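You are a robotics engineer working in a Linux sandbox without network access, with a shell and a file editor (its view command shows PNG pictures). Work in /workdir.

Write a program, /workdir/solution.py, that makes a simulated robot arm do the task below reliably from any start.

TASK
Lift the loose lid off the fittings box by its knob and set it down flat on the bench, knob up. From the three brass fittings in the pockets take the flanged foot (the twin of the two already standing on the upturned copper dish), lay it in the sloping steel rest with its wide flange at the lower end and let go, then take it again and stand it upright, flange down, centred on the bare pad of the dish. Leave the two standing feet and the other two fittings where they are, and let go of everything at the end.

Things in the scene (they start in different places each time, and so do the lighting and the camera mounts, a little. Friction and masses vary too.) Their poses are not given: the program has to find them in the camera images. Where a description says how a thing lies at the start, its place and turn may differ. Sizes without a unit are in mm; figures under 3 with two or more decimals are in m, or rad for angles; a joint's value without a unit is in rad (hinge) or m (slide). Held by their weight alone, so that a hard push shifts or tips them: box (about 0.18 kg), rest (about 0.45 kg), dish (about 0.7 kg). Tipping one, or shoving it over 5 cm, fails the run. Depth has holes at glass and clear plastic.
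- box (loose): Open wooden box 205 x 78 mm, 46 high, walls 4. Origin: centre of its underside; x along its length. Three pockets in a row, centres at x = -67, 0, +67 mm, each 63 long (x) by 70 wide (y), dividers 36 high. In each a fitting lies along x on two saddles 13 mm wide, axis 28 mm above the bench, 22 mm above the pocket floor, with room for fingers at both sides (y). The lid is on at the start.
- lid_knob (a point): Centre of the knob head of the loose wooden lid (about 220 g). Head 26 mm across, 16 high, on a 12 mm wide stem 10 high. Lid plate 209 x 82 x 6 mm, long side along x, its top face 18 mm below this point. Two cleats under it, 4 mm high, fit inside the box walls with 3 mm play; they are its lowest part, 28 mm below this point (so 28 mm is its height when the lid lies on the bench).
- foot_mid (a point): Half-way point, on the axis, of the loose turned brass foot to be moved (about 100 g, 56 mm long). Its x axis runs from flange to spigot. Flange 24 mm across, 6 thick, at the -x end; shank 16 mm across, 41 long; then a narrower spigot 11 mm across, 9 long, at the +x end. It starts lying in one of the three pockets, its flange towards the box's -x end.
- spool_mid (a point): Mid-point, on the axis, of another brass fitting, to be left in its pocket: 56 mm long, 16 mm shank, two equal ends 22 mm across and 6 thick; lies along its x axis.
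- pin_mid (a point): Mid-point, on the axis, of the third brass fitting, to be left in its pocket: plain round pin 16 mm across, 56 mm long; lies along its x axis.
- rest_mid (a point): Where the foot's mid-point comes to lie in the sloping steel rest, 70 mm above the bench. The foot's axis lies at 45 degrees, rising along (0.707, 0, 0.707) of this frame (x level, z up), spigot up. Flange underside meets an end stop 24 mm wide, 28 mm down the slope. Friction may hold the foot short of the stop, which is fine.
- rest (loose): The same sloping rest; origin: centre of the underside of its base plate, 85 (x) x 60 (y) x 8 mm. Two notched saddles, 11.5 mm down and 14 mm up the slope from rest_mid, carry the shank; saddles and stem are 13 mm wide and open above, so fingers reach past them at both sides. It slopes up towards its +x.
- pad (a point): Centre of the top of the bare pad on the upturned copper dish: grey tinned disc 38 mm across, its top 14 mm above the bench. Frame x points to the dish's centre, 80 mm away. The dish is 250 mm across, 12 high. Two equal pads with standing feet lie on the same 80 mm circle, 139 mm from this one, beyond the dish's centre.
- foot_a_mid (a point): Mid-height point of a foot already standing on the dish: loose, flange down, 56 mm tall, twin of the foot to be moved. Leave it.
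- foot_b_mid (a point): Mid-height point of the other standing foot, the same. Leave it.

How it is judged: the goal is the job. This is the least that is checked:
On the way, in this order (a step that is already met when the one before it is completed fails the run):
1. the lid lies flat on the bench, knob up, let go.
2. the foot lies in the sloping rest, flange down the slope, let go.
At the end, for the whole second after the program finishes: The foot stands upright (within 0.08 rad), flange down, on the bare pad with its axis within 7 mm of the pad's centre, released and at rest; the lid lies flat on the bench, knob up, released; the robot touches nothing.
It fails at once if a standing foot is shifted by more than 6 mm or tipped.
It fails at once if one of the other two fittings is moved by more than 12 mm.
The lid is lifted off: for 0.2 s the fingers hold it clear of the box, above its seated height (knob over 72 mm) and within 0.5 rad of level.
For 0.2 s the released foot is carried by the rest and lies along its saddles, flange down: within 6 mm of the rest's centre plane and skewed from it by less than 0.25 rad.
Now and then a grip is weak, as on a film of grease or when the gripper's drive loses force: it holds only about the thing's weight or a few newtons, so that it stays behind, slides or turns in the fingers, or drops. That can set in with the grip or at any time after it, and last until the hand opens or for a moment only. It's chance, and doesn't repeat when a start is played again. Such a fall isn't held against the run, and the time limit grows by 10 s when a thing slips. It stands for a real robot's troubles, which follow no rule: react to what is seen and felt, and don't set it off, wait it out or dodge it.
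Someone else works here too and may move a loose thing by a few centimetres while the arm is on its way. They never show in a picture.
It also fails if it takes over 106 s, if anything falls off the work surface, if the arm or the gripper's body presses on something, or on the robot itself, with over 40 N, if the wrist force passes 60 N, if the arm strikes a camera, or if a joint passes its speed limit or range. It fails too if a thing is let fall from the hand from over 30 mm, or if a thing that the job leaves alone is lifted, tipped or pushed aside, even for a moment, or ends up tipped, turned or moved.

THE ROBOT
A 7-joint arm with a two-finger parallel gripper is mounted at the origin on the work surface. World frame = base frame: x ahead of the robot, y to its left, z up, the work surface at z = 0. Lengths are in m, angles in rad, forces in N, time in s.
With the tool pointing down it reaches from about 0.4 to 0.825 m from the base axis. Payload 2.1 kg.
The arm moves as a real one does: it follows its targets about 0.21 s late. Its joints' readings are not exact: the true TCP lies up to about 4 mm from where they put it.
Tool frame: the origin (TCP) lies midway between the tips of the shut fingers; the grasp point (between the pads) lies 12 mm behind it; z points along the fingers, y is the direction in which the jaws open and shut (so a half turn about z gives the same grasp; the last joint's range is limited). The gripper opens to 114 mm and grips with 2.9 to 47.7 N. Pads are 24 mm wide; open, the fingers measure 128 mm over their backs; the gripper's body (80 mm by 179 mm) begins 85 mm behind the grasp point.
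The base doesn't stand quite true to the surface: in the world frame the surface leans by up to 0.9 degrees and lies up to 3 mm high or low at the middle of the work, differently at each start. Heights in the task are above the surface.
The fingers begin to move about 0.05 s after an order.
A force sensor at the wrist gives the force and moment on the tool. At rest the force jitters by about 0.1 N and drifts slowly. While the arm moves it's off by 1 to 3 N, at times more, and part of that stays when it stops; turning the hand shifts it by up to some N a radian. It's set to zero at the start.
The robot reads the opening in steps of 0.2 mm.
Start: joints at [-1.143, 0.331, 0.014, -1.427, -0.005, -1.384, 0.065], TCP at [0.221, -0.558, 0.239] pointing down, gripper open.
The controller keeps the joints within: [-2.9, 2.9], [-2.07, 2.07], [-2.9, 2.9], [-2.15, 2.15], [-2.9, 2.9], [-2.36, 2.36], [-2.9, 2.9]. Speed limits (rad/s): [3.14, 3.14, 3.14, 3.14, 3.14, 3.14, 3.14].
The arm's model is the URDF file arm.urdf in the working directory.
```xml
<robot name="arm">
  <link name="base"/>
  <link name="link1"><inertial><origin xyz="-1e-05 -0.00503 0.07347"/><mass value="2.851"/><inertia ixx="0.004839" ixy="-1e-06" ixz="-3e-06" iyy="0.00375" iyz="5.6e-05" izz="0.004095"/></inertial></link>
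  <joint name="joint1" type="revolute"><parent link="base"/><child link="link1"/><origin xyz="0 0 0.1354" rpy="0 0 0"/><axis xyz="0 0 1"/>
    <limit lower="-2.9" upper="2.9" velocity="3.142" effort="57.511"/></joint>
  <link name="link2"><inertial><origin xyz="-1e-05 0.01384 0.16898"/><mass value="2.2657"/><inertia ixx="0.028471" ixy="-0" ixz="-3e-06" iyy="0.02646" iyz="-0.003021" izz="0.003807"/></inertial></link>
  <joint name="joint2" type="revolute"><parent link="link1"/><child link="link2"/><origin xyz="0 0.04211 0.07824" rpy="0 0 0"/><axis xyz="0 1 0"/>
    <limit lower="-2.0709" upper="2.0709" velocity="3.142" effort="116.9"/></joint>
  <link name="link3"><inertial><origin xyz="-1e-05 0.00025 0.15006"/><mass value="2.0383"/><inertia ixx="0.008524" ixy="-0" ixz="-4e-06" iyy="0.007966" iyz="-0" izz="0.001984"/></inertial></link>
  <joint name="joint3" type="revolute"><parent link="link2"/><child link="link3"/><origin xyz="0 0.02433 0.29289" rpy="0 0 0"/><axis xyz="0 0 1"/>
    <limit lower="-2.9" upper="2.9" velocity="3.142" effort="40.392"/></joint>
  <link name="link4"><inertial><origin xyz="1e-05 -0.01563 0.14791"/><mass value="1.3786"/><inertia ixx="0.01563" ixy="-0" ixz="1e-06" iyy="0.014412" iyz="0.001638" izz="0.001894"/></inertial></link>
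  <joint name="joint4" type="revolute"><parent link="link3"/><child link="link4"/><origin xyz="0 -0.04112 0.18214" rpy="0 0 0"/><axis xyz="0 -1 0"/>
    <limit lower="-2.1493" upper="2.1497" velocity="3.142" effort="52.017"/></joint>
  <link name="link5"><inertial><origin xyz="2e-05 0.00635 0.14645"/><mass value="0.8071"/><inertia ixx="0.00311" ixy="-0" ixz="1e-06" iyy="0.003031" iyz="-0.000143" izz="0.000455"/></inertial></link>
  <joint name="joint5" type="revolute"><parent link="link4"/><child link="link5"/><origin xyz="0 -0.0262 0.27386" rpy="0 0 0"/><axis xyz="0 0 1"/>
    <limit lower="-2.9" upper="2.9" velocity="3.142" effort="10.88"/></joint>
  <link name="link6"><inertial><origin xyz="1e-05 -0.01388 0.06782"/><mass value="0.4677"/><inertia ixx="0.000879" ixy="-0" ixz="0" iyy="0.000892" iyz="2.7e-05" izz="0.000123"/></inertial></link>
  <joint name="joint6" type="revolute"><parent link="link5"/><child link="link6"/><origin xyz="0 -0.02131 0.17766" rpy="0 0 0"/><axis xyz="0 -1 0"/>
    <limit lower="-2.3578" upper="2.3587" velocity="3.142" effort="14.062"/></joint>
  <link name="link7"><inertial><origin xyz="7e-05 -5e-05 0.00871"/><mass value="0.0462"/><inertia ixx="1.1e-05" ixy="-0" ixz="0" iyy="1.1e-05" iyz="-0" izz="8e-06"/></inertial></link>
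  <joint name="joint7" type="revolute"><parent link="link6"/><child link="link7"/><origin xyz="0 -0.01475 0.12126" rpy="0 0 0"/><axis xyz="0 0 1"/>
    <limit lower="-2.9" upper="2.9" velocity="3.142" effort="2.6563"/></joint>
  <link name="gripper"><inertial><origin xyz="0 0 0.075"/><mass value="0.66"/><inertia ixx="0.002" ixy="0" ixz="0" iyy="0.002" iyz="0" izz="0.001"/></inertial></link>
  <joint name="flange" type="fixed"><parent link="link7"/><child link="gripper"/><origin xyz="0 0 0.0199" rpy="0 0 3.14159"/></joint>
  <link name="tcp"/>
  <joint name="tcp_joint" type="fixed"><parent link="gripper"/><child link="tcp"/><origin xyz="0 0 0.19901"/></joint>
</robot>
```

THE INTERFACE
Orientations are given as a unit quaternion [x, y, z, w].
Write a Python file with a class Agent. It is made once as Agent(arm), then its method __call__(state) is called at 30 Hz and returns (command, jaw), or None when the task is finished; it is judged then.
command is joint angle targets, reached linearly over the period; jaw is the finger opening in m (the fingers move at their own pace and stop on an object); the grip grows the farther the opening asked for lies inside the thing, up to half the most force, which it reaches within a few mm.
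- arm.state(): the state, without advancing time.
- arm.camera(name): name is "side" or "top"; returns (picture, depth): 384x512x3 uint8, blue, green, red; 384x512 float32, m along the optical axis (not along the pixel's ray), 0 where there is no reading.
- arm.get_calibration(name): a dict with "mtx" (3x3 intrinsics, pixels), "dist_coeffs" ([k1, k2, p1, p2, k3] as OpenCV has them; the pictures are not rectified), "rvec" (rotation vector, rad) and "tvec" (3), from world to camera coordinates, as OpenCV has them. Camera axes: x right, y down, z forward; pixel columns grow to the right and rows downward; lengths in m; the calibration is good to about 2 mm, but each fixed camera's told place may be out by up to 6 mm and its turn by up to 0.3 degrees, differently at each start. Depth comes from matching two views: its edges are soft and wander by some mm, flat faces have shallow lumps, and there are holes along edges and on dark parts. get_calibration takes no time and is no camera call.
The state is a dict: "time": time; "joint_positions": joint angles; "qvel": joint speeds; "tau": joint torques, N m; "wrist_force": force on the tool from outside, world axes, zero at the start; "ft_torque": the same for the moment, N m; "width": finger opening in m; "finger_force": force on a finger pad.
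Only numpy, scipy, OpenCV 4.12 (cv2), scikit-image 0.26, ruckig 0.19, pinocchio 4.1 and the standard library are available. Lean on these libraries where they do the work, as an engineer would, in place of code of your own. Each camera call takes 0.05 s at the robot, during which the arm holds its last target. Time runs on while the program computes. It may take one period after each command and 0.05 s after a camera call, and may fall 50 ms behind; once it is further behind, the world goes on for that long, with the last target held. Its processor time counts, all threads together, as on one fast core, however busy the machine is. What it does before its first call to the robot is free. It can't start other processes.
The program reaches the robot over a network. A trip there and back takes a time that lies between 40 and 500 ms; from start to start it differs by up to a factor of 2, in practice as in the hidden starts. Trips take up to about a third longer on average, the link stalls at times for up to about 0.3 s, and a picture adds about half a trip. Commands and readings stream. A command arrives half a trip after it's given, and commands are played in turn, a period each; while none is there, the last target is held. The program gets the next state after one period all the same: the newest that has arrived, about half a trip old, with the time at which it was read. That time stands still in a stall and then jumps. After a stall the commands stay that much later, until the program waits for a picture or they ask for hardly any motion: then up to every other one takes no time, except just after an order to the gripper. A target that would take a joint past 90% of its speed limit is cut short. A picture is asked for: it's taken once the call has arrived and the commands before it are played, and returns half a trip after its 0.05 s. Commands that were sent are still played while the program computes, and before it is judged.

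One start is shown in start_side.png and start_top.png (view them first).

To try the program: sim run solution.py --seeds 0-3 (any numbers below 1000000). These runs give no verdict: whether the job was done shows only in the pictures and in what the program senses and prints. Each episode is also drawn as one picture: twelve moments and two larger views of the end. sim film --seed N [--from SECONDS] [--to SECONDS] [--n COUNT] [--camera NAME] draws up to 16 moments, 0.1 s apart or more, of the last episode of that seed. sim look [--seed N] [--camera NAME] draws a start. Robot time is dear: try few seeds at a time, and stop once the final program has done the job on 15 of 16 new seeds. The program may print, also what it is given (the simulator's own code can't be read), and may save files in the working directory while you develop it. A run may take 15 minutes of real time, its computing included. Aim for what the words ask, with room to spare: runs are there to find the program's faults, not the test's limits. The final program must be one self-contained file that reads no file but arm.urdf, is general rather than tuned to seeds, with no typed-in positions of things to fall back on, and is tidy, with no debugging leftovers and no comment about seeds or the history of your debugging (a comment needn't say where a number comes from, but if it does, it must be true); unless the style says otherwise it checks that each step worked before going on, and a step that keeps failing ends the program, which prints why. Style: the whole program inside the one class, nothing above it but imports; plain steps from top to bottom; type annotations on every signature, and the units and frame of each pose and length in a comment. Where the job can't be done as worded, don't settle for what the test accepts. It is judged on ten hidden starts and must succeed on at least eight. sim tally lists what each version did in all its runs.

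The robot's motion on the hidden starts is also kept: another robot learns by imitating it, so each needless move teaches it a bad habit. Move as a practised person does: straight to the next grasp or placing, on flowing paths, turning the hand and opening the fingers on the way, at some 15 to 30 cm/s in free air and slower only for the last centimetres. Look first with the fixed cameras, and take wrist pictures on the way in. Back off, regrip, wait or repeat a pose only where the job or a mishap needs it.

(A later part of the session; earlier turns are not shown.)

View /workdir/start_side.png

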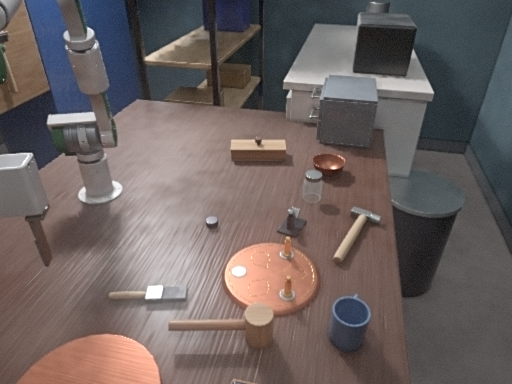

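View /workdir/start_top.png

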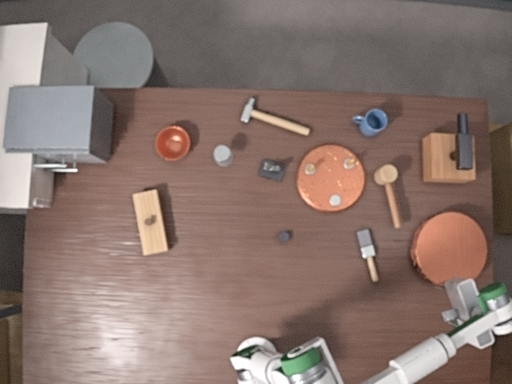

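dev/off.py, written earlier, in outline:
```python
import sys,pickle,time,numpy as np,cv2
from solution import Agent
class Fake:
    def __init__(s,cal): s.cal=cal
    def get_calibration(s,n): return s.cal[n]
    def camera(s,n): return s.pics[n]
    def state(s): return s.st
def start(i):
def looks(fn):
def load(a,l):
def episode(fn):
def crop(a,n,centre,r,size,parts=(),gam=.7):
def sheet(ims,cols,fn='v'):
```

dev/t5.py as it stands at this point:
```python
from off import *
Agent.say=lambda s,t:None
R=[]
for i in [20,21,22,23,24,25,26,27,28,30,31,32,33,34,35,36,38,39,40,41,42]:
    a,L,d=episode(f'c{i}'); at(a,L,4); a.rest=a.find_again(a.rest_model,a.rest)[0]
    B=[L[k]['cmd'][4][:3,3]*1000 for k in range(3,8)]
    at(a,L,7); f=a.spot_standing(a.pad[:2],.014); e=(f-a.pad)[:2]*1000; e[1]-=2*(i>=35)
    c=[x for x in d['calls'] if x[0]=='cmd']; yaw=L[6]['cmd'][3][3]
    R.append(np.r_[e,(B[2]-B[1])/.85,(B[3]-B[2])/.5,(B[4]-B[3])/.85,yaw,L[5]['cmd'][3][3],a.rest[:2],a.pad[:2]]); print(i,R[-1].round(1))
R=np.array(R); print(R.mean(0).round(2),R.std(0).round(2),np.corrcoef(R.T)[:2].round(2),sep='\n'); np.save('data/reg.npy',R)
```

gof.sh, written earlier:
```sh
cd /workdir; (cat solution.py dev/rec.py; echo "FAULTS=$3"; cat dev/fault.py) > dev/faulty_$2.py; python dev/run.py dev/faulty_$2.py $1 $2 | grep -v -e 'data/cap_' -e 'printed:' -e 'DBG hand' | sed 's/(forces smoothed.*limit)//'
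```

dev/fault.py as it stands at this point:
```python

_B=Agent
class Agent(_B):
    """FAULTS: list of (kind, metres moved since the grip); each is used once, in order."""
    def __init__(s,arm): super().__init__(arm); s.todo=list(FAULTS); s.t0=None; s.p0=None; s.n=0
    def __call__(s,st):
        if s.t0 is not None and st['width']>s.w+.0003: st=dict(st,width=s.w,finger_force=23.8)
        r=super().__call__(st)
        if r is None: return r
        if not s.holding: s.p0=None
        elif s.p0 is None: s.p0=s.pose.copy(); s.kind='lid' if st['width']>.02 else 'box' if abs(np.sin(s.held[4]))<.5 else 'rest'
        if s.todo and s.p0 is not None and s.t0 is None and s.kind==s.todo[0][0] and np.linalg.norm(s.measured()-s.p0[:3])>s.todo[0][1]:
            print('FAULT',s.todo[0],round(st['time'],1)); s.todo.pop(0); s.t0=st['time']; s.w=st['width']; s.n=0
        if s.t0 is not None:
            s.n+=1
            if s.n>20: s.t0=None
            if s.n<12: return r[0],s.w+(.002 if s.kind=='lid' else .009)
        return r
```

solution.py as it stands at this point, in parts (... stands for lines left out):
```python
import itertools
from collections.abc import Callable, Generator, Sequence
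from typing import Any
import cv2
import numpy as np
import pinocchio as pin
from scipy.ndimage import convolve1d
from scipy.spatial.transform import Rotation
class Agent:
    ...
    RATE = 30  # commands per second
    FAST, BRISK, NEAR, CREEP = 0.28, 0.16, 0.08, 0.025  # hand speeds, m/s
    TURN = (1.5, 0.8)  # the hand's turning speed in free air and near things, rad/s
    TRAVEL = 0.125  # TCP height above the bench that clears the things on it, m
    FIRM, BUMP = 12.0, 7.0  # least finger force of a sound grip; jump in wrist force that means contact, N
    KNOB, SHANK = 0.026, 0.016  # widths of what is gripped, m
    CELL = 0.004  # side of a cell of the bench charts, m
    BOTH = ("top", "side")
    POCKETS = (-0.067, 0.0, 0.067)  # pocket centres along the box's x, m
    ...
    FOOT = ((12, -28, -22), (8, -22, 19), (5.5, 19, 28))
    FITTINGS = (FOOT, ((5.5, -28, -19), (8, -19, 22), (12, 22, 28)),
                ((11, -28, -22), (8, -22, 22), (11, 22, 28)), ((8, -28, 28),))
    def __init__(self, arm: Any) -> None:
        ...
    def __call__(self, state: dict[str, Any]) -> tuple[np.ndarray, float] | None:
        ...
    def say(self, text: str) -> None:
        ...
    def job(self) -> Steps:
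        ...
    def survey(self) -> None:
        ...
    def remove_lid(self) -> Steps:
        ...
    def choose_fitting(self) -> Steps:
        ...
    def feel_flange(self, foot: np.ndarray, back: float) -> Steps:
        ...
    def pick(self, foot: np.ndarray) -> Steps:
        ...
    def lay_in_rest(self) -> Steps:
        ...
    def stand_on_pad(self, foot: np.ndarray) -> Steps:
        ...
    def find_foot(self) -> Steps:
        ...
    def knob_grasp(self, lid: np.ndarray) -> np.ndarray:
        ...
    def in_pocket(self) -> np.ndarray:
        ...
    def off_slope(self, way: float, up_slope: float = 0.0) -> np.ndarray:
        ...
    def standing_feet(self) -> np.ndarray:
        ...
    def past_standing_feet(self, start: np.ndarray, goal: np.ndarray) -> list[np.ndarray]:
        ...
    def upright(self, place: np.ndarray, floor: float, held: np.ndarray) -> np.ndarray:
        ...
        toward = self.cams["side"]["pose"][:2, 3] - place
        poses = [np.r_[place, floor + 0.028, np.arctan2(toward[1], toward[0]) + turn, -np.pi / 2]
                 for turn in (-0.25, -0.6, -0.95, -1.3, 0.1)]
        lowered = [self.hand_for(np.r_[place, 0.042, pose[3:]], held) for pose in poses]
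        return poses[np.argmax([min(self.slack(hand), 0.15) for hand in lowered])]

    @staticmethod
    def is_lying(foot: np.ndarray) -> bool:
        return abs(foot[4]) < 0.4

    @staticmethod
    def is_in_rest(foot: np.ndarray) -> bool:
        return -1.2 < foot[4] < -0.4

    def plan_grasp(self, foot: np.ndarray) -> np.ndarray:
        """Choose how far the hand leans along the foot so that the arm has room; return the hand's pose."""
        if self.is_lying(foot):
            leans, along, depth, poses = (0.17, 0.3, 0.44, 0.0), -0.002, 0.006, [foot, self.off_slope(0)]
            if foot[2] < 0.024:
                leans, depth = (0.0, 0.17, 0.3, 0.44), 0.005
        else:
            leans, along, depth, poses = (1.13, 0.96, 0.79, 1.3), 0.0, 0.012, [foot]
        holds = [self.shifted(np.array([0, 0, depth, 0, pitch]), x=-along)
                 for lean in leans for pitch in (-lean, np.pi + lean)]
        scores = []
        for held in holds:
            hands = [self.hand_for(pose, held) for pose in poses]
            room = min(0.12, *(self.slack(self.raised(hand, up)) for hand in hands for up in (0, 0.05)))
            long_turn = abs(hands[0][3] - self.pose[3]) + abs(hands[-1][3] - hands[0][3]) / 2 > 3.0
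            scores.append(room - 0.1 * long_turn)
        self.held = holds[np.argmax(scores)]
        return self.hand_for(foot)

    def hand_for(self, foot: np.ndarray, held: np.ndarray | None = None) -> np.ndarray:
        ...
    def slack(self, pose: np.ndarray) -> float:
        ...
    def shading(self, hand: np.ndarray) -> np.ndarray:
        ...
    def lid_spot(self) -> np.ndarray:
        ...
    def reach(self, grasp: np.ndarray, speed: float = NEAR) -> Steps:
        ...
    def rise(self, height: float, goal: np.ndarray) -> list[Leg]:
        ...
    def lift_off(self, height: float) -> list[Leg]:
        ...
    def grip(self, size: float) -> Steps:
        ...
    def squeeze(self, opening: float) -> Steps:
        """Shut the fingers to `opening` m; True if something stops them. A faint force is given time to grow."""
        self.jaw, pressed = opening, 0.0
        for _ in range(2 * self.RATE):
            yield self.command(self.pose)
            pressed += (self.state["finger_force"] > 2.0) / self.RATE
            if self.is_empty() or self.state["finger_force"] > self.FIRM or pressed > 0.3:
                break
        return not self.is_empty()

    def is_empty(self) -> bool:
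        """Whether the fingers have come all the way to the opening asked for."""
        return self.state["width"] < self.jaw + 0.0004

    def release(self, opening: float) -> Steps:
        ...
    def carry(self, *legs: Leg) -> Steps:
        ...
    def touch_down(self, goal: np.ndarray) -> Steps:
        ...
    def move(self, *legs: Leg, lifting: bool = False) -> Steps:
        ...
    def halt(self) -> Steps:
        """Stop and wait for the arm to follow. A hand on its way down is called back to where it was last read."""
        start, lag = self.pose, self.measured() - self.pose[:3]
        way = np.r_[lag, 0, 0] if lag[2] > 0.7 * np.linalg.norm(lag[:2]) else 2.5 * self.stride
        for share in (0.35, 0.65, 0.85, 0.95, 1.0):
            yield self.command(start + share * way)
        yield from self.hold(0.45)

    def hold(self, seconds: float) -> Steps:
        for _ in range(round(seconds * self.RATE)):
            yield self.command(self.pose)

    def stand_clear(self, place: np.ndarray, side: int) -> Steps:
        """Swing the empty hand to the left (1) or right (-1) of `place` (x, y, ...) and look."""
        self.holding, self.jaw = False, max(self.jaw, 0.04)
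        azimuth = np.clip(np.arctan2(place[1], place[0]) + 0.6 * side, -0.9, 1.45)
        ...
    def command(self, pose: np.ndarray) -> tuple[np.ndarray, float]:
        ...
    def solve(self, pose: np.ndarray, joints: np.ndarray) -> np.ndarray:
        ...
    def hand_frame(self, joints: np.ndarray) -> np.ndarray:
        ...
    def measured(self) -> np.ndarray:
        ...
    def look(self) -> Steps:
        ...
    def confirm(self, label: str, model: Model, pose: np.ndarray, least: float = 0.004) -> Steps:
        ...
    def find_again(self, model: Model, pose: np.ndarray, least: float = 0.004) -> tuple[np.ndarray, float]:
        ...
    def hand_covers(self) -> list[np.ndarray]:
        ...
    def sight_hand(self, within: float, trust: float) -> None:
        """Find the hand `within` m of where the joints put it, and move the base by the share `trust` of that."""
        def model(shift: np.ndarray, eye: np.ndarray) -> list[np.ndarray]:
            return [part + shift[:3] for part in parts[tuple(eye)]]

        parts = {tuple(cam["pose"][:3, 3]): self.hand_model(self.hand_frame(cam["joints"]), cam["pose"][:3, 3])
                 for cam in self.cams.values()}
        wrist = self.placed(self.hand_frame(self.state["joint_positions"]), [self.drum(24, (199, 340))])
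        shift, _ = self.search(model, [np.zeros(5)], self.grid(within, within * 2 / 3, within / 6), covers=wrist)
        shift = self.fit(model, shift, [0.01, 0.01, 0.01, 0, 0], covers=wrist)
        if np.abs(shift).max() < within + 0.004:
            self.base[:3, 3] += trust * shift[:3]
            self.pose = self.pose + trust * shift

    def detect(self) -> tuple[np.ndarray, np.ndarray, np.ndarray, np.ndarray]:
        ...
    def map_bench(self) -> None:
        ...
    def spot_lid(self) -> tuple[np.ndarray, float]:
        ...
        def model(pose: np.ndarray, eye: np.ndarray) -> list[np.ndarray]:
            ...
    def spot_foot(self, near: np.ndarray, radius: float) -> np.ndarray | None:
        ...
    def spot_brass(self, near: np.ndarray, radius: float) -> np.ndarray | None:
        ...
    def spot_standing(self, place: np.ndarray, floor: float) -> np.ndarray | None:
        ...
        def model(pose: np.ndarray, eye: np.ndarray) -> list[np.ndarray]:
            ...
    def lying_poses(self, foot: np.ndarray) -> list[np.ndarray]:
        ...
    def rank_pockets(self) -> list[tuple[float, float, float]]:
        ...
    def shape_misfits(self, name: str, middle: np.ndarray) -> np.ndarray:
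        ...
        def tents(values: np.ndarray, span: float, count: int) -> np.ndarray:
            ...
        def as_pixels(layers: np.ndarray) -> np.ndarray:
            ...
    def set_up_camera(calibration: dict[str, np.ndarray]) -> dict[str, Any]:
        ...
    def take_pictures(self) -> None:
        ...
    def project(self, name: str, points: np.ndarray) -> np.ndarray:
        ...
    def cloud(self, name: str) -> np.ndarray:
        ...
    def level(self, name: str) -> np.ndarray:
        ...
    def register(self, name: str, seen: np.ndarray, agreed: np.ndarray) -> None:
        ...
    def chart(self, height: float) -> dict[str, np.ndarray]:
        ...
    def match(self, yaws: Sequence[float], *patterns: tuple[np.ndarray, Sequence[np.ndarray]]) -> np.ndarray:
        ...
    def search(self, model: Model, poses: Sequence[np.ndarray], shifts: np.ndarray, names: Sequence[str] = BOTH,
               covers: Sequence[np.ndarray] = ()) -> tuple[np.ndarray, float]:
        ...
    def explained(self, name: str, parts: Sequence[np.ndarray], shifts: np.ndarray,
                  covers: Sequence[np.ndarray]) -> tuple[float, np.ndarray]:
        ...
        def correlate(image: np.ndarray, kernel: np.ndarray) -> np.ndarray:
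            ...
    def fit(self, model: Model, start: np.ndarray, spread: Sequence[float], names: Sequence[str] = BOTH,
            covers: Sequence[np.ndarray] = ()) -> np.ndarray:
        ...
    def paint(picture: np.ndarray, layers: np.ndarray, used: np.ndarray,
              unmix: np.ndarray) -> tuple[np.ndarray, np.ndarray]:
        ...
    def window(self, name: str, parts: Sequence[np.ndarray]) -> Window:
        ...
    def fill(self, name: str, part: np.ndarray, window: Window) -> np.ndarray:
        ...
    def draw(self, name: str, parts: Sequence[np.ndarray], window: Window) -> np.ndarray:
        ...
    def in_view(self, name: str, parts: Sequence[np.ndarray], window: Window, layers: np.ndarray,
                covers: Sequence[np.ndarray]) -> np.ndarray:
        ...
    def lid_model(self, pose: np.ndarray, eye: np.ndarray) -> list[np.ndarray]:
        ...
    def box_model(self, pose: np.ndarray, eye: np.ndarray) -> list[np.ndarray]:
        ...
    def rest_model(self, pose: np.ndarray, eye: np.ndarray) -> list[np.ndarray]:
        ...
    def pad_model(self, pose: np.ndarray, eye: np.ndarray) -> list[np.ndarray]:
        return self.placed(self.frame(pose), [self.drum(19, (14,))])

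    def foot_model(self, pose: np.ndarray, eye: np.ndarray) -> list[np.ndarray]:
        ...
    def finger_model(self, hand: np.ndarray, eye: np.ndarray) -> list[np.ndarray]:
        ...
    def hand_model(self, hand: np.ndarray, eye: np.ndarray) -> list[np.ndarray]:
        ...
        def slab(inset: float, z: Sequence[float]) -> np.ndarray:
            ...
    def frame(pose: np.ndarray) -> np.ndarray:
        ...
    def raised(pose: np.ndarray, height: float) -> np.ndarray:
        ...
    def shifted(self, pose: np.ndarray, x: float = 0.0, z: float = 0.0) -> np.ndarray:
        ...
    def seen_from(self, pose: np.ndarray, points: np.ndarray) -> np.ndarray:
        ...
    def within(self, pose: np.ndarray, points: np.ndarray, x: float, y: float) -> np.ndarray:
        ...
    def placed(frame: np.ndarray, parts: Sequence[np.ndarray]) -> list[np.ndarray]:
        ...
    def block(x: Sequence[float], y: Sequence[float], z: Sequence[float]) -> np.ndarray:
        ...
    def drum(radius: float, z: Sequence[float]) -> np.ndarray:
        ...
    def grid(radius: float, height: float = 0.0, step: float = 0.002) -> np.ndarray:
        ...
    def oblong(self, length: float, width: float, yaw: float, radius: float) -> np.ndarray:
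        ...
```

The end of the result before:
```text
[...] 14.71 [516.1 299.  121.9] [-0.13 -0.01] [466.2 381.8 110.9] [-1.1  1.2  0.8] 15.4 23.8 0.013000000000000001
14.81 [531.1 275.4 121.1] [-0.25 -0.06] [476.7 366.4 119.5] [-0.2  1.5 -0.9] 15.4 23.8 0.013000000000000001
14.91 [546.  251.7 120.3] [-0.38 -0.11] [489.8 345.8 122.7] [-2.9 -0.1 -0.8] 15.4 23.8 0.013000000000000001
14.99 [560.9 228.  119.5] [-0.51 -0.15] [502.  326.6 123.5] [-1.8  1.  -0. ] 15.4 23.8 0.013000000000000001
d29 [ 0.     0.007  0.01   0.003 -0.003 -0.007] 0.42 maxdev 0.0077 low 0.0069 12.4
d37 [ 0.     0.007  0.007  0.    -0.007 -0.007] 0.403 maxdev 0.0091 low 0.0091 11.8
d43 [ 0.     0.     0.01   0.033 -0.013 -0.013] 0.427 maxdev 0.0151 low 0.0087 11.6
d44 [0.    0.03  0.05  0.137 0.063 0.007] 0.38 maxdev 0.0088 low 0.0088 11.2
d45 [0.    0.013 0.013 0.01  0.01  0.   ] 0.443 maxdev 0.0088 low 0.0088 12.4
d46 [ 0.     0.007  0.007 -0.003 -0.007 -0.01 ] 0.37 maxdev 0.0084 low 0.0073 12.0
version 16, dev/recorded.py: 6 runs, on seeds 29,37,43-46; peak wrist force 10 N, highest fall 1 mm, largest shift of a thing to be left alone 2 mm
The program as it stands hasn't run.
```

```bash
cd /workdir && export OMP_NUM_THREADS=1; cat > dev/t5.py <<'E'
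from off import *
Agent.say=lambda s,t:None
for fn in sys.argv[1:]:
    a,L,d=episode(fn); n=len(L)
    B=[L[k]['cmd'][4][:3,3]*1000 for k in range(2,n)]
    at(a,L,n-1); f=a.spot_standing(a.pad[:2],.014); e=(f-a.pad)[:2]*1000
    T=[x[1] for x in d['calls'] if x[0]=='tick']; F=np.array([np.linalg.norm(t['wrist_force']) for t in T])
    print(fn,e.round(1),*[x.round(1) for x in np.diff(B,axis=0)],'F',F.max().round(1),round(T[F.argmax()]['time'],1),[round(l['st']['time'],1) for l in L],L[-1]['cmd'][3][3:].round(2))
E
python dev/t5.py d29 d37 d43 d44 d45 d46
```

```text
d29 [ 1.8 -4.3] [ 0.4 -0.7  0.7] [ 0.7 -1.3 -3.3] [ 0.1 -0.6  0. ] [ 1.2 -2.6  1.7] F 6.4 29.7 [0.0, 5.8, 11.3, 19.4, 22.0, 28.2, 31.6] [-1.99 -0.44]
d37 [2.  1.2] [ 0.2 -0.2  0. ] [ 1.   1.1 -0.4] [ 0.2 -0.1  0.2] [ 2.4  0.3 -2. ] F 4.8 15.2 [0.0, 5.5, 10.6, 17.0, 19.5, 25.2, 28.6] [-2.13 -0.44]
d43 [0.5 1.5] [ 0.5  1.2 -0.6] [ 0.  -1.6  0.9] [ 0.4 -0.3 -1.1] [ 0.7 -0.2 -0.1] F 10.0 26.6 [0.0, 5.3, 10.5, 17.1, 19.6, 24.8, 29.5] [-1.59 -0.44]
d44 [ 1.5 -2.2] [ 0.7  1.1 -0.1] [-2.4  1.6 -1.1] [ 0.9 -0.6  0.6] [ 2.2  2.5 -0.5] F 5.0 8.5 [0.0, 5.2, 10.1, 16.4, 18.8, 24.7, 28.0] [-1.59 -0.44]
d45 [3.3 1.8] [ 0.3  0.6 -0.2] [ 1.7 -1.7  1.4] [ 0.6 -0.3 -0.1] [ 0.9 -1.5  0.2] F 5.3 28.1 [0.0, 5.8, 11.3, 18.1, 20.8, 26.5, 30.1] [-1.5  -0.44]
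d46 [2.1 3.2] [-0.3  0.4  0.2] [-0.3  0.1 -0.1] [ 0.6 -0.6 -0.5] [ 1.  -1.1 -0.4] F 6.5 25.4 [0.0, 4.9, 10.0, 16.0, 18.5, 23.9, 27.2] [-2.35 -0.44]
```

```bash
cd /workdir && export OMP_NUM_THREADS=1; cat > dev/t6.py <<'E'
from off import *
import itertools
Agent.say=lambda s,t:None
D=[]
for fn in [f'c{i}' for i in [20,21,22,23,24,25,26,27,28,30,31,32,33,34,35,36,38,39,40,41,42]]+['d29','d37','d43','d44','d45','d46']:
    a,L,d=episode(fn); ks=(1,2,4,5,6) if fn[0]=='c' else (1,2,3,4,5)
    B=lambda k:L[k]['cmd'][4][:3,3]*1000
    M=np.array([B(k)+(B(k+1)-B(k))/t for k,t in zip(ks,(1,.5,.85,.5,.85))])
    at(a,L,ks[-1]+1); f=a.spot_standing(a.pad[:2],.014); e=(f-a.pad)[:2]*1000
    yr,yp=L[ks[3]]['cmd'][3][3],L[ks[4]]['cmd'][3][3]; u=lambda y:np.array([np.cos(y),np.sin(y)])
    if fn[0]=='c' and int(fn[1:])<35: e=e-2*u(yp)
    D.append((M,B(ks[3]+1),B(ks[4]+1),e,u(yr),u(yp)))
pickle.dump(D,open('data/D.pkl','wb'))
M=np.array([d[0] for d in D]); print('diff mean',np.diff(M,axis=1).mean(0).round(1),'std',np.diff(M,axis=1).std(0).round(1),sep='\n')
def sim(t):
    E=[]
    for M,br,bp,e,ur,up in D:
        b=M[0].copy(); 
        for k in range(1,5):
            b=b+np.array(t[k-1])[[0,0,1]]*(M[k]-b)
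            if k==3: dr=b-br
        E.append(e-(b-bp)[:2]-up*.71*(-ur@dr[:2]+dr[2]))
    return np.array(E)
E=sim([(.5,.5),(.85,.85),(.5,.5),(.85,.85)]); print(E.mean(0),E.std(0))
R=[]
for a,b,c,d,e in itertools.product((.2,.5,.85),(0,.25,.5,.85),(0,.25,.5,.85),(0,.25,.5,.85),(.3,.5,.7,.85,1)):
    E=sim([(.5,.5),(a,b),(c,d),(e,e)]); R.append((np.sqrt(E.var(0).sum()),a,b,c,d,e,*E.mean(0),*E.std(0)))
print(np.array(sorted(R))[:12].round(2))
for t in(.3,.4,.5,.6,.7): E=sim([(.5,.5)]+[(t,t)]*3); print(t,E.mean(0),E.std(0))
E
python dev/t6.py
```

```text
diff mean
[[ 0.7  0.7  0.1]
 [-0.5 -0.9 -0.5]
 [ 0.6 -0.9  0.3]
 [ 0.5  0.7 -0.7]]
std
[[0.7 0.9 0.6]
 [1.2 1.6 1.1]
 [0.7 0.8 1. ]
 [1.  1.4 2. ]]
[ 1.703 -0.175] [0.674 2.336]
[[ 2.19  0.85  0.    0.25  0.    0.7   1.96  0.13  0.73  2.07]
 [ 2.19  0.85  0.    0.5   0.    0.7   1.88  0.06  0.72  2.07]
 [ 2.19  0.85  0.    0.    0.    0.7   2.05  0.19  0.74  2.07]
 [ 2.2   0.85  0.    0.85  0.    0.7   1.75 -0.02  0.74  2.07]
 [ 2.21  0.85  0.    0.25  0.    0.85  1.82  0.13  0.69  2.1 ]
 [ 2.21  0.5   0.    0.85  0.    0.7   1.76 -0.01  0.73  2.08]
 [ 2.21  0.85  0.    0.5   0.    0.85  1.75  0.04  0.69  2.1 ]
 [ 2.21  0.85  0.    0.    0.    0.85  1.88  0.23  0.69  2.1 ]
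 [ 2.21  0.5   0.    0.5   0.    0.7   1.9   0.11  0.71  2.09]
 [ 2.21  0.2   0.    0.85  0.    0.7   1.76 -0.    0.73  2.09]
 [ 2.22  0.85  0.    0.85  0.    0.85  1.66 -0.1   0.7   2.11]
 [ 2.22  0.5   0.    0.85  0.    0.5   1.88  0.08  0.82  2.07]]
0.3 [2.327 0.012] [0.916 2.267]
0.4 [2.168 0.002] [0.842 2.288]
0.5 [ 2.022 -0.029] [0.789 2.308]
0.6 [ 1.889 -0.078] [0.752 2.324]
0.7 [ 1.77  -0.142] [0.728 2.339]
```

```bash
cd /workdir && export OMP_NUM_THREADS=1 && python - <<'E'
s=open('solution.py').read()
def R(a,b):
    global s
    assert s.count(a)==1,a
    s=s.replace(a,b)
R("0.01, 0, 0], covers=wrist)\n","0.01, 0, 0], covers=wrist)\n        shift[0] += 0.0015  # the fingertips lie this much further along the bench's x than the outline suggests, m\n")
R('''self.state["width"] < self.jaw + 0.0004''','''self.state["width"] < self.jaw + (0.001 if self.holding else 0.0004)''')
R('''        self.jaw, pressed = opening, 0.0''','''        self.holding, self.jaw, pressed = False, opening, 0.0''')
open('solution.py','w').write(s)
s=open('dev/fault.py').read()
s=s.replace("np.linalg.norm(s.measured()-s.p0[:3])","np.linalg.norm((s.pose-s.p0)[:3])").replace("s.n>20","s.n>26").replace("s.n<12","s.n<20").replace("(.002 if","(.006 if")
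open('dev/fault.py','w').write(s)
E
bash dev/gof.sh 47 f "[('lid',.001),('box',.001),('rest',.001)]"; bash dev/gof.sh 48 g "[('lid',.125),('rest',.2)]"; sim tally | tail -3
```

```text
seed 47: ran (50.73 s, 1.78 s of it while the program computed)
  peaks : {'wrist_N': 2.74, 'joint_speed': 0.6}
    FAULT ('lid', 0.001) 7.2
      8.8 s  it slipped out of the fingers
     17.6 s  the lid lies on the bench
     18.3 s  the foot is in the pocket at +67 mm (seen)
    FAULT ('box', 0.001) 21.5
     23.1 s  it slipped out of the fingers
     23.1 s  looking for the foot
     33.7 s  the foot lies in the rest
    FAULT ('rest', 0.001) 36.4
     38.1 s  it slipped out of the fingers
     38.1 s  looking for the foot
     40.2 s  the foot lies in the rest
     49.3 s  the foot stands 2.6 mm from the pad's centre
seed 47 drawn, picture: /workdir/pics/film_68_47.png
1 run

seed 48: ran (54.33 s, 1.85 s of it while the program computed)
  peaks : {'wrist_N': 13.55, 'joint_speed': 0.36}; upsets: ['rest was moved 16 mm at 4.1 s']
    FAULT ('lid', 0.125) 8.8
     10.2 s  it slipped out of the fingers
     13.8 s  the lid has come to lie flat on the bench
     13.8 s  the foot is in the pocket at -67 mm (seen)
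     20.7 s  the rest has moved by 16 mm
     23.5 s  the foot lies in the rest
    FAULT ('rest', 0.2) 27.6
     29.2 s  it slipped out of the fingers
     29.2 s  looking for the foot
     43.2 s  the foot lies in the rest
     52.9 s  the foot stands 0.8 mm from the pad's centre
seed 48 drawn, picture: /workdir/pics/film_69_48.png
1 run

version 17, dev/faulty_f.py: 1 runs, on seeds 47; peak wrist force 3 N, highest fall 0 mm, largest shift of a thing to be left alone 0 mm
version 18, dev/faulty_g.py: 1 runs, on seeds 48; peak wrist force 14 N, highest fall 83 mm, largest shift of a thing to be left alone 2 mm
The program as it stands hasn't run.
```

View /workdir/pics/film_69_48.png

```bash
cd /workdir && export OMP_NUM_THREADS=1; bash dev/gof.sh 49 h "[('lid',.062)]"; sim tally | tail -2; sim film --seed 49 --from 7.5 --to 20 --n 12 --camera top
```

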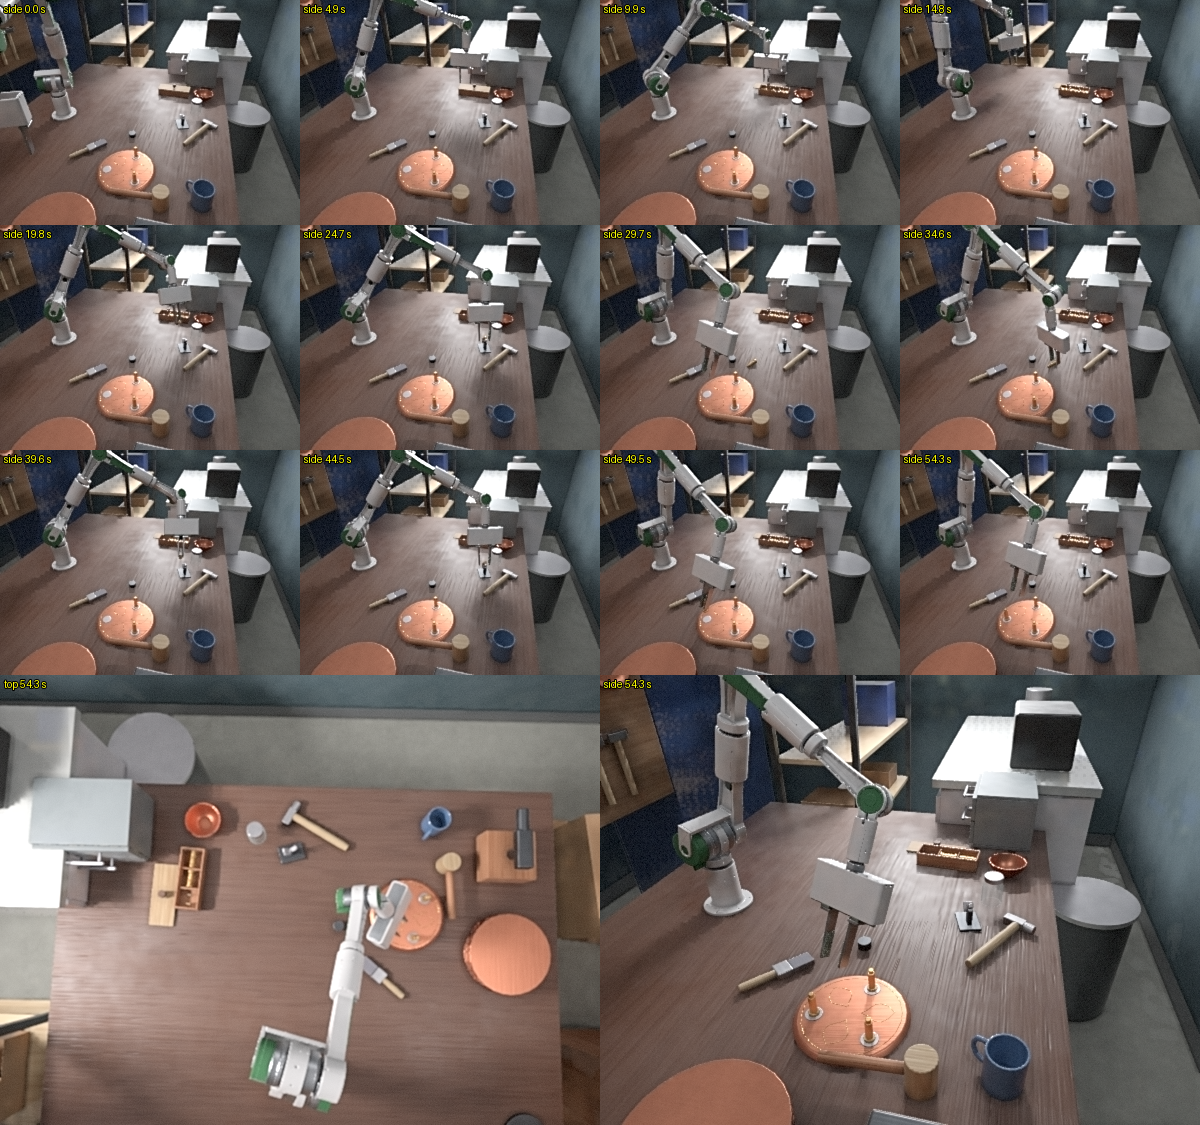

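```text
seed 49: ran (42.3 s, 1.34 s of it while the program computed)
  peaks : {'wrist_N': 9.48, 'joint_speed': 0.63}; upsets: ['rest was moved 26 mm at 3.0 s']
    FAULT ('lid', 0.062) 7.8
      9.4 s  it slipped out of the fingers
     19.1 s  the lid lies on the bench
     19.9 s  the foot is in the pocket at +67 mm (seen)
     26.1 s  the rest has moved by 25 mm
     28.7 s  the foot lies in the rest
     32.3 s  the grip is weak: putting it back to grip again
     40.9 s  the foot stands 1.6 mm from the pad's centre
seed 49 drawn, picture: /workdir/pics/film_70_49.png
1 run

version 19, dev/faulty_h.py: 1 runs, on seeds 49; peak wrist force 10 N, highest fall 11 mm, largest shift of a thing to be left alone 1 mm
The program as it stands hasn't run.
picture: /workdir/pics/part_4_49.png
```

```bash
cd /workdir && python - <<'E'
import ast,re
s=open('solution.py').read(); t=ast.parse(s)
print([type(n).__name__ for n in t.body], len(s.splitlines()), max(map(len,s.splitlines())))
for n in ast.walk(t):
    if isinstance(n,ast.Lambda): print('lambda')
    if isinstance(n,ast.FunctionDef):
        if n.returns is None or any(a.annotation is None for a in n.args.args+n.args.kwonlyargs+([n.args.vararg] if n.args.vararg else []) if a.arg!='self'): print('unannotated',n.name)
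        if len(re.findall(r'\b'+n.name+r'\b',s))<2 and not n.name.startswith('__'): print('unused',n.name)
        if not ast.get_docstring(n): print('nodoc',n.name)
        st={x.id for x in ast.walk(n) if isinstance(x,ast.Name) and isinstance(x.ctx,ast.Store)}; ld={x.id for x in ast.walk(n) if isinstance(x,ast.Name) and isinstance(x.ctx,ast.Load)}
        if st-ld-{'_'}: print('unused var',n.name,st-ld)
E
grep -n -i "seed\|dbg\|debug" solution.py; sed -n '545,720p' solution.py
```

```text
['Import', 'ImportFrom', 'ImportFrom', 'Import', 'Import', 'Import', 'ImportFrom', 'ImportFrom', 'ClassDef'] 1084 120
nodoc __init__
nodoc __call__
nodoc say
nodoc is_lying
nodoc is_in_rest
nodoc hold
nodoc pad_model
nodoc model
nodoc model
nodoc model
nodoc tents
nodoc as_pixels
nodoc correlate
nodoc slab
    def look(self) -> Steps:
        """Let the arm catch up, then take both pictures."""
        yield from self.hold(0.25)
        self.take_pictures()

    def confirm(self, label: str, model: Model, pose: np.ndarray, least: float = 0.004) -> Steps:
        """Return a thing's pose in the last look; if the hand hides it, rise and look once more."""
        found, score = self.find_again(model, pose, least)
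        if not score:
            yield from self.move((self.raised(self.pose, 0.08), self.FAST))
            yield from self.look()
            found, score = self.find_again(model, pose, least)
        if not score:
            raise RuntimeError(f"the {label} is no longer to be seen")
        if np.linalg.norm(found[:2] - pose[:2]) > 0.008:
            self.say(f"the {label} has moved by {np.linalg.norm(found[:2] - pose[:2]) * 1000:.0f} mm")
        return found

    def find_again(self, model: Model, pose: np.ndarray, least: float = 0.004) -> tuple[np.ndarray, float]:
        """A thing's pose near `pose` and how well it shows (0 to 1); shifts under `least` m are taken for noise."""
        turn, covers = 0.15 * (model != self.pad_model), self.hand_covers()
        found, score = self.search(model, [pose + [0, 0, 0, yaw, 0] for yaw in {-turn, 0.0, turn}],
                                   self.grid(0.06), covers=covers)
        if score < 0.33:
            return pose, 0.0
        if score < self.search(model, [pose], self.grid(0.004), covers=covers)[1] + 0.05:
            found = pose
        found = self.fit(model, found, [0.01, 0.01, 0, turn, 0], covers=covers)
        moved = np.linalg.norm(found[:2] - pose[:2]) > least or abs(found[3] - pose[3]) > 0.08
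        return found if moved else pose, score

    def hand_covers(self) -> list[np.ndarray]:
        """Convex parts (bench frame) of the hand, and of the foot in it, that may hide things."""
        hand, eye = self.hand_frame(self.state["joint_positions"]), self.cams["side"]["pose"][:3, 3]
        covers = self.finger_model(hand, eye) + self.placed(hand, [self.block((-26, 26), (-90, 90), (105, 200))])
        return covers + self.placed(hand, self.foot_model(self.held, eye) if self.holding else [])

    def sight_hand(self, within: float, trust: float) -> None:
        """Find the hand `within` m of where the joints put it, and move the base by the share `trust` of that."""
        def model(shift: np.ndarray, eye: np.ndarray) -> list[np.ndarray]:
            return [part + shift[:3] for part in parts[tuple(eye)]]

        parts = {tuple(cam["pose"][:3, 3]): self.hand_model(self.hand_frame(cam["joints"]), cam["pose"][:3, 3])
                 for cam in self.cams.values()}
        wrist = self.placed(self.hand_frame(self.state["joint_positions"]), [self.drum(24, (199, 340))])
        shift, _ = self.search(model, [np.zeros(5)], self.grid(within, within * 2 / 3, within / 6), covers=wrist)
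        shift = self.fit(model, shift, [0.01, 0.01, 0.01, 0, 0], covers=wrist)
        shift[0] += 0.0015  # the fingertips lie this much further along the bench's x than the outline suggests, m
        if np.abs(shift).max() < within + 0.004:
            self.base[:3, 3] += trust * shift[:3]
            self.pose = self.pose + trust * shift

    def detect(self) -> tuple[np.ndarray, np.ndarray, np.ndarray, np.ndarray]:
        """Rough poses of lid, rest, bare pad and dish from the top camera."""
        chart, yaws = self.chart(0.052), np.radians(np.arange(-90, 90, 10))
        plates = [self.oblong(0.209, 0.082, yaw, 0.12) for yaw in yaws]
        lid = self.match(yaws, (chart["light"], plates), (chart["height"].clip(0, 0.06), plates))
        chart = self.chart(0.01)
        warmth, height = chart["warmth"], chart["height"].clip(0)
        stem = np.where(np.abs(cv2.dilate(height, np.ones((15, 15))) - 0.058) < 0.022, height, 0)
        rest = self.match(yaws, (-warmth, [self.oblong(0.085, 0.06, yaw, 0.056) for yaw in yaws]),
                          (stem, [self.oblong(0.056, 0.022, yaw, 0.056) for yaw in yaws]))
        yaws = np.radians(np.arange(0, 120, 10))
        ticks = np.arange(-35, 36) * self.CELL
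        cells = ticks + 1j * ticks[:, None]
        pads = 0.08 * np.exp(1j * (yaws[:, None] + np.radians([0, 120, 240])))
        copper = [np.float32((np.abs(cells) < 0.12) & (np.abs(cells[..., None] - three).min(2) > 0.019))
                  for three in pads]
        holes = [np.float32(np.abs(cells) < 0.12) - disc for disc in copper]
        greyness = cv2.medianBlur(warmth.clip(0, 255).astype(np.uint8), 25) - warmth
        dish = self.match(yaws, (warmth, copper), (greyness, holes), (-np.abs(height - 0.012).clip(0, 0.06), copper))
        ring = np.abs(np.linalg.norm(self.cells - dish[:3], axis=2) - 0.08) < 0.012
        pad = np.r_[self.cells[ring][cv2.GaussianBlur(warmth, (0, 0), 2.5)[ring].argmin()], 0, 0]
        return lid, rest, pad, dish

    def map_bench(self) -> None:
        """Chart how high things stand (m) and what is yellow before anything is moved."""
        self.heights = np.abs(cv2.blur(self.chart(0.0)["height"], (3, 3))) - 0.003
        points = self.cloud("side")
        raised = cv2.erode((cv2.medianBlur(points[..., 2], 5) > 0.009).astype(np.uint8), np.ones((2, 2)))
        points = points[raised > 0]
        index = np.round((points[:, 1::-1] - self.cells[0, 0, 1::-1]) / self.CELL).astype(int)
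        inside = ((index >= 0) & (index < self.heights.shape)).all(1)
        np.maximum.at(self.heights, tuple(index[inside].T), points[inside, 2])
        self.first_yellow = cv2.dilate(cv2.GaussianBlur(self.chart(0.025)["yellow"], (0, 0), 1), np.ones((3, 3)))
        self.first_yellow[self.within(self.box, self.cells, 0.13, 0.07)] = 0

    def spot_lid(self) -> tuple[np.ndarray, float]:
        """Pose of a dropped lid, taken at its knob, and its tilt in rad."""
        def model(pose: np.ndarray, eye: np.ndarray) -> list[np.ndarray]:
            return self.lid_model(pose, eye)[:2]

        chart, yaws = self.chart(0.03), self.box[3] + np.radians(np.arange(-90, 90, 10))
        plates = [self.oblong(0.209, 0.082, yaw, 0.12) for yaw in yaws]
        lid = self.match(yaws, (chart["light"], plates), (chart["yellow"].clip(0, 10), plates))
        points = self.cloud("top").reshape(-1, 3)
        points = points[self.within(lid, points, 0.085, 0.026) & ~self.within(lid, points, 0.025, 0.026)]
        if len(points) < 100 or np.linalg.norm(lid[:2] - self.box[:2]) > 0.4:
            raise RuntimeError("the lid is nowhere to be seen")
        plane = np.linalg.lstsq(np.c_[points[:, :2] - lid[:2], np.ones(len(points))], points[:, 2], rcond=None)[0]
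        lid[2] = plane[2] - 0.052
        lid, _ = self.search(model, [lid], self.grid(0.016), ["top"])
        lid = self.fit(model, lid, [0.01, 0.01, 0, 0.2, 0], ["top"])
        lid[:2] -= 0.018 * plane[:2]
        return lid, float(np.arctan(np.linalg.norm(plane[:2])))

    def spot_foot(self, near: np.ndarray, radius: float) -> np.ndarray | None:
        """Pose of the foot on the pad or in the rest, or else within `radius` m of point `near`."""
        if (on_pad := self.spot_standing(self.pad[:2], 0.014)) is not None:
            return on_pad
        warmth = self.chart(0.072)["warmth"]
        slope, wider = (warmth[self.within(self.rest, self.cells, 0.018, half)].mean() for half in (0.004, 0.016))
        if slope > max(9.0, wider + 0.5):  # brass along the middle of the grey steel
            return self.off_slope(-0.002, 0.001)
        return self.spot_brass(near, radius)

    def spot_brass(self, near: np.ndarray, radius: float) -> np.ndarray | None:
        """Pose of new brass within `radius` m of point `near`; if it lies loose, its yaw may be half a turn out."""
        chart, eye = self.chart(0.025), self.cams["top"]["pose"][:3, 3]
        brass = cv2.GaussianBlur(chart["yellow"], (0, 0), 1) - np.maximum(self.first_yellow, np.median(chart["yellow"]))
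        in_box, pocket = self.within(self.box, self.cells, 0.115, 0.05), self.in_pocket()
        brass[in_box] -= np.median(brass[in_box])  # the wood is a little yellow itself
        brass[in_box & ~self.within(pocket, self.cells, 0.031, 0.05)] = 0
        brass[self.within(self.lid, self.cells, 0.12, 0.056)] = 0
        brass[cv2.dilate((chart["height"] > 0.1).astype(np.uint8), np.ones((3, 3))) > 0] = 0
        brass[np.linalg.norm(self.cells[..., :2] - near[:2], axis=2) > radius] = 0
        for other in self.standing_feet():
            brass[np.linalg.norm(self.cells - other, axis=2) < 0.04] = 0
        peak = np.unravel_index(cv2.GaussianBlur(brass, (0, 0), 1.5).argmax(), brass.shape)
        if brass[peak] < 2.5:
            return None
        blobs = cv2.connectedComponents((brass > 0.45 * brass[peak]).astype(np.uint8))[1]
        blob = self.cells[blobs == blobs[peak]] + [0, 0, 0.025]
        spreads, axes = np.linalg.eigh(np.cov(blob[:, :2].T, bias=True))
        yaw, ray = np.arctan2(axes[1, 1], axes[0, 1]), blob.mean(0) - eye
        on_saddles, standing = (eye + ray * (height - eye[2]) / ray[2] for height in (0.03, 0.05))
        if self.within(pocket, on_saddles, 0.012, 0.005) and abs(np.sin(yaw - pocket[3])) < 0.2:
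            return pocket
        floor = (0.014 if np.linalg.norm(standing[:2] - self.pad[:2]) < 0.025 else
                 0.012 if np.linalg.norm(standing[:2] - self.dish[:2]) < 0.125 else
                 0.008 if self.within(self.rest, standing, 0.042, 0.03) else
                 0.006 if self.within(self.box, standing, 0.1, 0.037) else 0.0)
        if spreads[1] < 0.0105 ** 2 and (upright := self.spot_standing(standing[:2], floor)) is not None:
            return upright
        return np.r_[eye + ray * (floor + 0.01 - eye[2]) / ray[2], yaw, 0.1]

    def spot_standing(self, place: np.ndarray, floor: float) -> np.ndarray | None:
        """Pose of a foot that stands near `place` (x, y) on height `floor`, if the side camera's depth shows one."""
        def model(pose: np.ndarray, eye: np.ndarray) -> list[np.ndarray]:
            return self.foot_model(pose, eye) + self.pad_model(self.pad, eye) * (floor > 0.013)

        points = self.cloud("side").reshape(-1, 3) - [*place, floor]
        shank = points[(np.linalg.norm(points[:, :2], axis=1) < 0.025) & (np.abs(points[:, 2] - 0.044) < 0.019)]
        if len(shank) < 8:
            return None
        foot = np.r_[place + np.median(shank[:, :2], 0), floor + 0.028, 0, -np.pi / 2]
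        foot = self.fit(model, foot, [0.005, 0.005, 0, 0, 0], covers=self.hand_covers())
        return self.upright(foot[:2], floor, np.array([0, 0, 0.012, 0, -1.13]))

    def lying_poses(self, foot: np.ndarray) -> list[np.ndarray]:
        """The two ways round that a loose foot near pose `foot` may lie, the likelier first."""
        poses, misfits = [], []
        for turn in (0, np.pi):
            pose, _ = self.search(self.foot_model, [foot + [0, 0, 0, turn, 0]], self.grid(0.008, step=0.001))
            poses.append(self.fit(self.foot_model, pose, [0.004, 0.004, 0, 0.15, 0]))
            misfits.append(sum(self.shape_misfits(name, poses[-1])[0] for name in self.BOTH))
        return [poses[index] for index in np.argsort(misfits)]

    def rank_pockets(self) -> list[tuple[float, float, float]]:
        """Guesses at the foot as (misfit, pocket's x in the box in m, yaw in the box), the likeliest first."""
        misfits = [sum(self.shape_misfits(name, self.shifted(self.box, pocket, 0.028)) for name in self.BOTH)
                   for pocket in self.POCKETS]
        guesses = []
        for index, pocket in enumerate(self.POCKETS):
            one, other = {0, 1, 2} - {index}
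            others = min(misfits[one][2] + misfits[other][3], misfits[one][3] + misfits[other][2])
```

```bash
cd /workdir && python - <<'E'
s=open('solution.py').read()
def R(a,b):
    global s
    assert s.count(a)==1,a
    s=s.replace(a,b)
R('''and dish from the top camera."""
''','''and dish from the top camera."""
        # The lid is a light, raised oblong.
''')
R("        chart = self.chart(0.01)\n","        # The rest is a grey oblong with a narrow, tall stem.\n        chart = self.chart(0.01)\n")
R("        yaws = np.radians(np.arange(0, 120, 10))\n","        # The dish is a low copper disc with three grey pads, of which the bare one is the greyest.\n        yaws = np.radians(np.arange(0, 120, 10))\n")
R("        floor = (0.014 if np","        # Height of what is under it, m: pad, dish, the rest's plate, the box's floor or the bench.\n        floor = (0.014 if np")
R('''def is_lying(foot: np.ndarray) -> bool:
''','''def is_lying(foot: np.ndarray) -> bool:
        """Whether a foot's pose is about level."""
''')
R('''def is_in_rest(foot: np.ndarray) -> bool:
''','''def is_in_rest(foot: np.ndarray) -> bool:
        """Whether a foot's pose has the rest's slope."""
''')
R('''def hold(self, seconds: float) -> Steps:
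''','''def hold(self, seconds: float) -> Steps:
        """Keep the hand's pose."""
''')
R('''        return self.placed(self.frame(pose), [self.drum(19, (14,))])''','''        """The top of the bare pad."""
        return self.placed(self.frame(pose), [self.drum(19, (14,))])''')
R("        if self.is_lying(foot):\n            leans,","        # The grip: the hand's lean (rad), its place along the foot and the axis's depth behind the tips (m).\n        if self.is_lying(foot):\n            leans,")
open('solution.py','w').write(s)
E
awk 'length>120' solution.py; sim run solution.py --seeds 100-107 | sed 's/(forces smoothed.*limit)//'
```

```text
seed 100: ran (29.24 s, 1.18 s of it while the program computed)
  peaks : {'wrist_N': 13.28, 'joint_speed': 0.59}
  printed:
      9.5 s  the lid lies on the bench
     10.2 s  the foot is in the pocket at -67 mm (seen)
     18.3 s  the foot lies in the rest
     27.9 s  the foot stands 1.0 mm from the pad's centre
seed 101: ran (33.78 s, 1.24 s of it while the program computed)
  peaks : {'wrist_N': 2.85, 'joint_speed': 0.64}
  printed:
     10.3 s  the lid lies on the bench
     15.1 s  the foot is in the pocket at -67 mm (felt)
     22.4 s  the foot lies in the rest
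     32.4 s  the foot stands 1.9 mm from the pad's centre
seed 102: ran (30.19 s, 1.24 s of it while the program computed)
  peaks : {'wrist_N': 3.1, 'joint_speed': 0.64}; upsets: ['rest was moved 26 mm at 3.6 s']
  printed:
      9.8 s  the lid lies on the bench
     10.7 s  the foot is in the pocket at -67 mm (seen)
     16.6 s  the rest has moved by 26 mm
     19.3 s  the foot lies in the rest
     28.8 s  the foot stands 1.6 mm from the pad's centre
seed 103: ran (29.97 s, 1.17 s of it while the program computed)
  peaks : {'wrist_N': 16.58, 'joint_speed': 0.65}; upsets: ['rest was moved 18 mm at 2.8 s']
  printed:
      9.4 s  the lid lies on the bench
     10.1 s  the foot is in the pocket at -67 mm (seen)
     16.6 s  the rest has moved by 18 mm
     19.2 s  the foot lies in the rest
     28.6 s  the foot stands 2.5 mm from the pad's centre
seed 104: ran (30.48 s, 1.19 s of it while the program computed)
  peaks : {'wrist_N': 2.81, 'joint_speed': 0.57}
  printed:
      9.8 s  the lid lies on the bench
     10.6 s  the foot is in the pocket at +0 mm (seen)
     19.4 s  the foot lies in the rest
     29.1 s  the foot stands 1.9 mm from the pad's centre
seed 105: ran (30.6 s, 1.13 s of it while the program computed)
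  peaks : {'wrist_N': 4.26, 'joint_speed': 0.55}; upsets: ['rest was moved 29 mm at 16.4 s']
  printed:
     10.1 s  the lid lies on the bench
     11.0 s  the foot is in the pocket at -67 mm (seen)
     17.5 s  the rest has moved by 29 mm
     20.3 s  the foot lies in the rest
     29.2 s  the foot stands 1.9 mm from the pad's centre
seed 106: ran (29.23 s, 1.19 s of it while the program computed)
  peaks : {'wrist_N': 3.38, 'joint_speed': 0.57}
  printed:
      9.4 s  the lid lies on the bench
     10.2 s  the foot is in the pocket at +0 mm (seen)
     19.1 s  the foot lies in the rest
     27.9 s  the foot stands 1.9 mm from the pad's centre
seed 107: ran (29.34 s, 1.17 s of it while the program computed)
  peaks : {'wrist_N': 3.23, 'joint_speed': 0.6}
  printed:
      9.5 s  the lid lies on the bench
     10.2 s  the foot is in the pocket at +0 mm (seen)
     18.5 s  the foot lies in the rest
     28.0 s  the foot stands 0.8 mm from the pad's centre
seed 100 drawn, picture: /workdir/pics/film_78_100.png
seed 101 drawn, picture: /workdir/pics/film_78_101.png
seed 102 drawn, picture: /workdir/pics/film_78_102.png
seed 103 drawn, picture: /workdir/pics/film_78_103.png
seed 104 drawn, picture: /workdir/pics/film_78_104.png
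seed 105 drawn, picture: /workdir/pics/film_78_105.png
seed 106 drawn, picture: /workdir/pics/film_78_106.png
seed 107 drawn, picture: /workdir/pics/film_78_107.png
8 run
```

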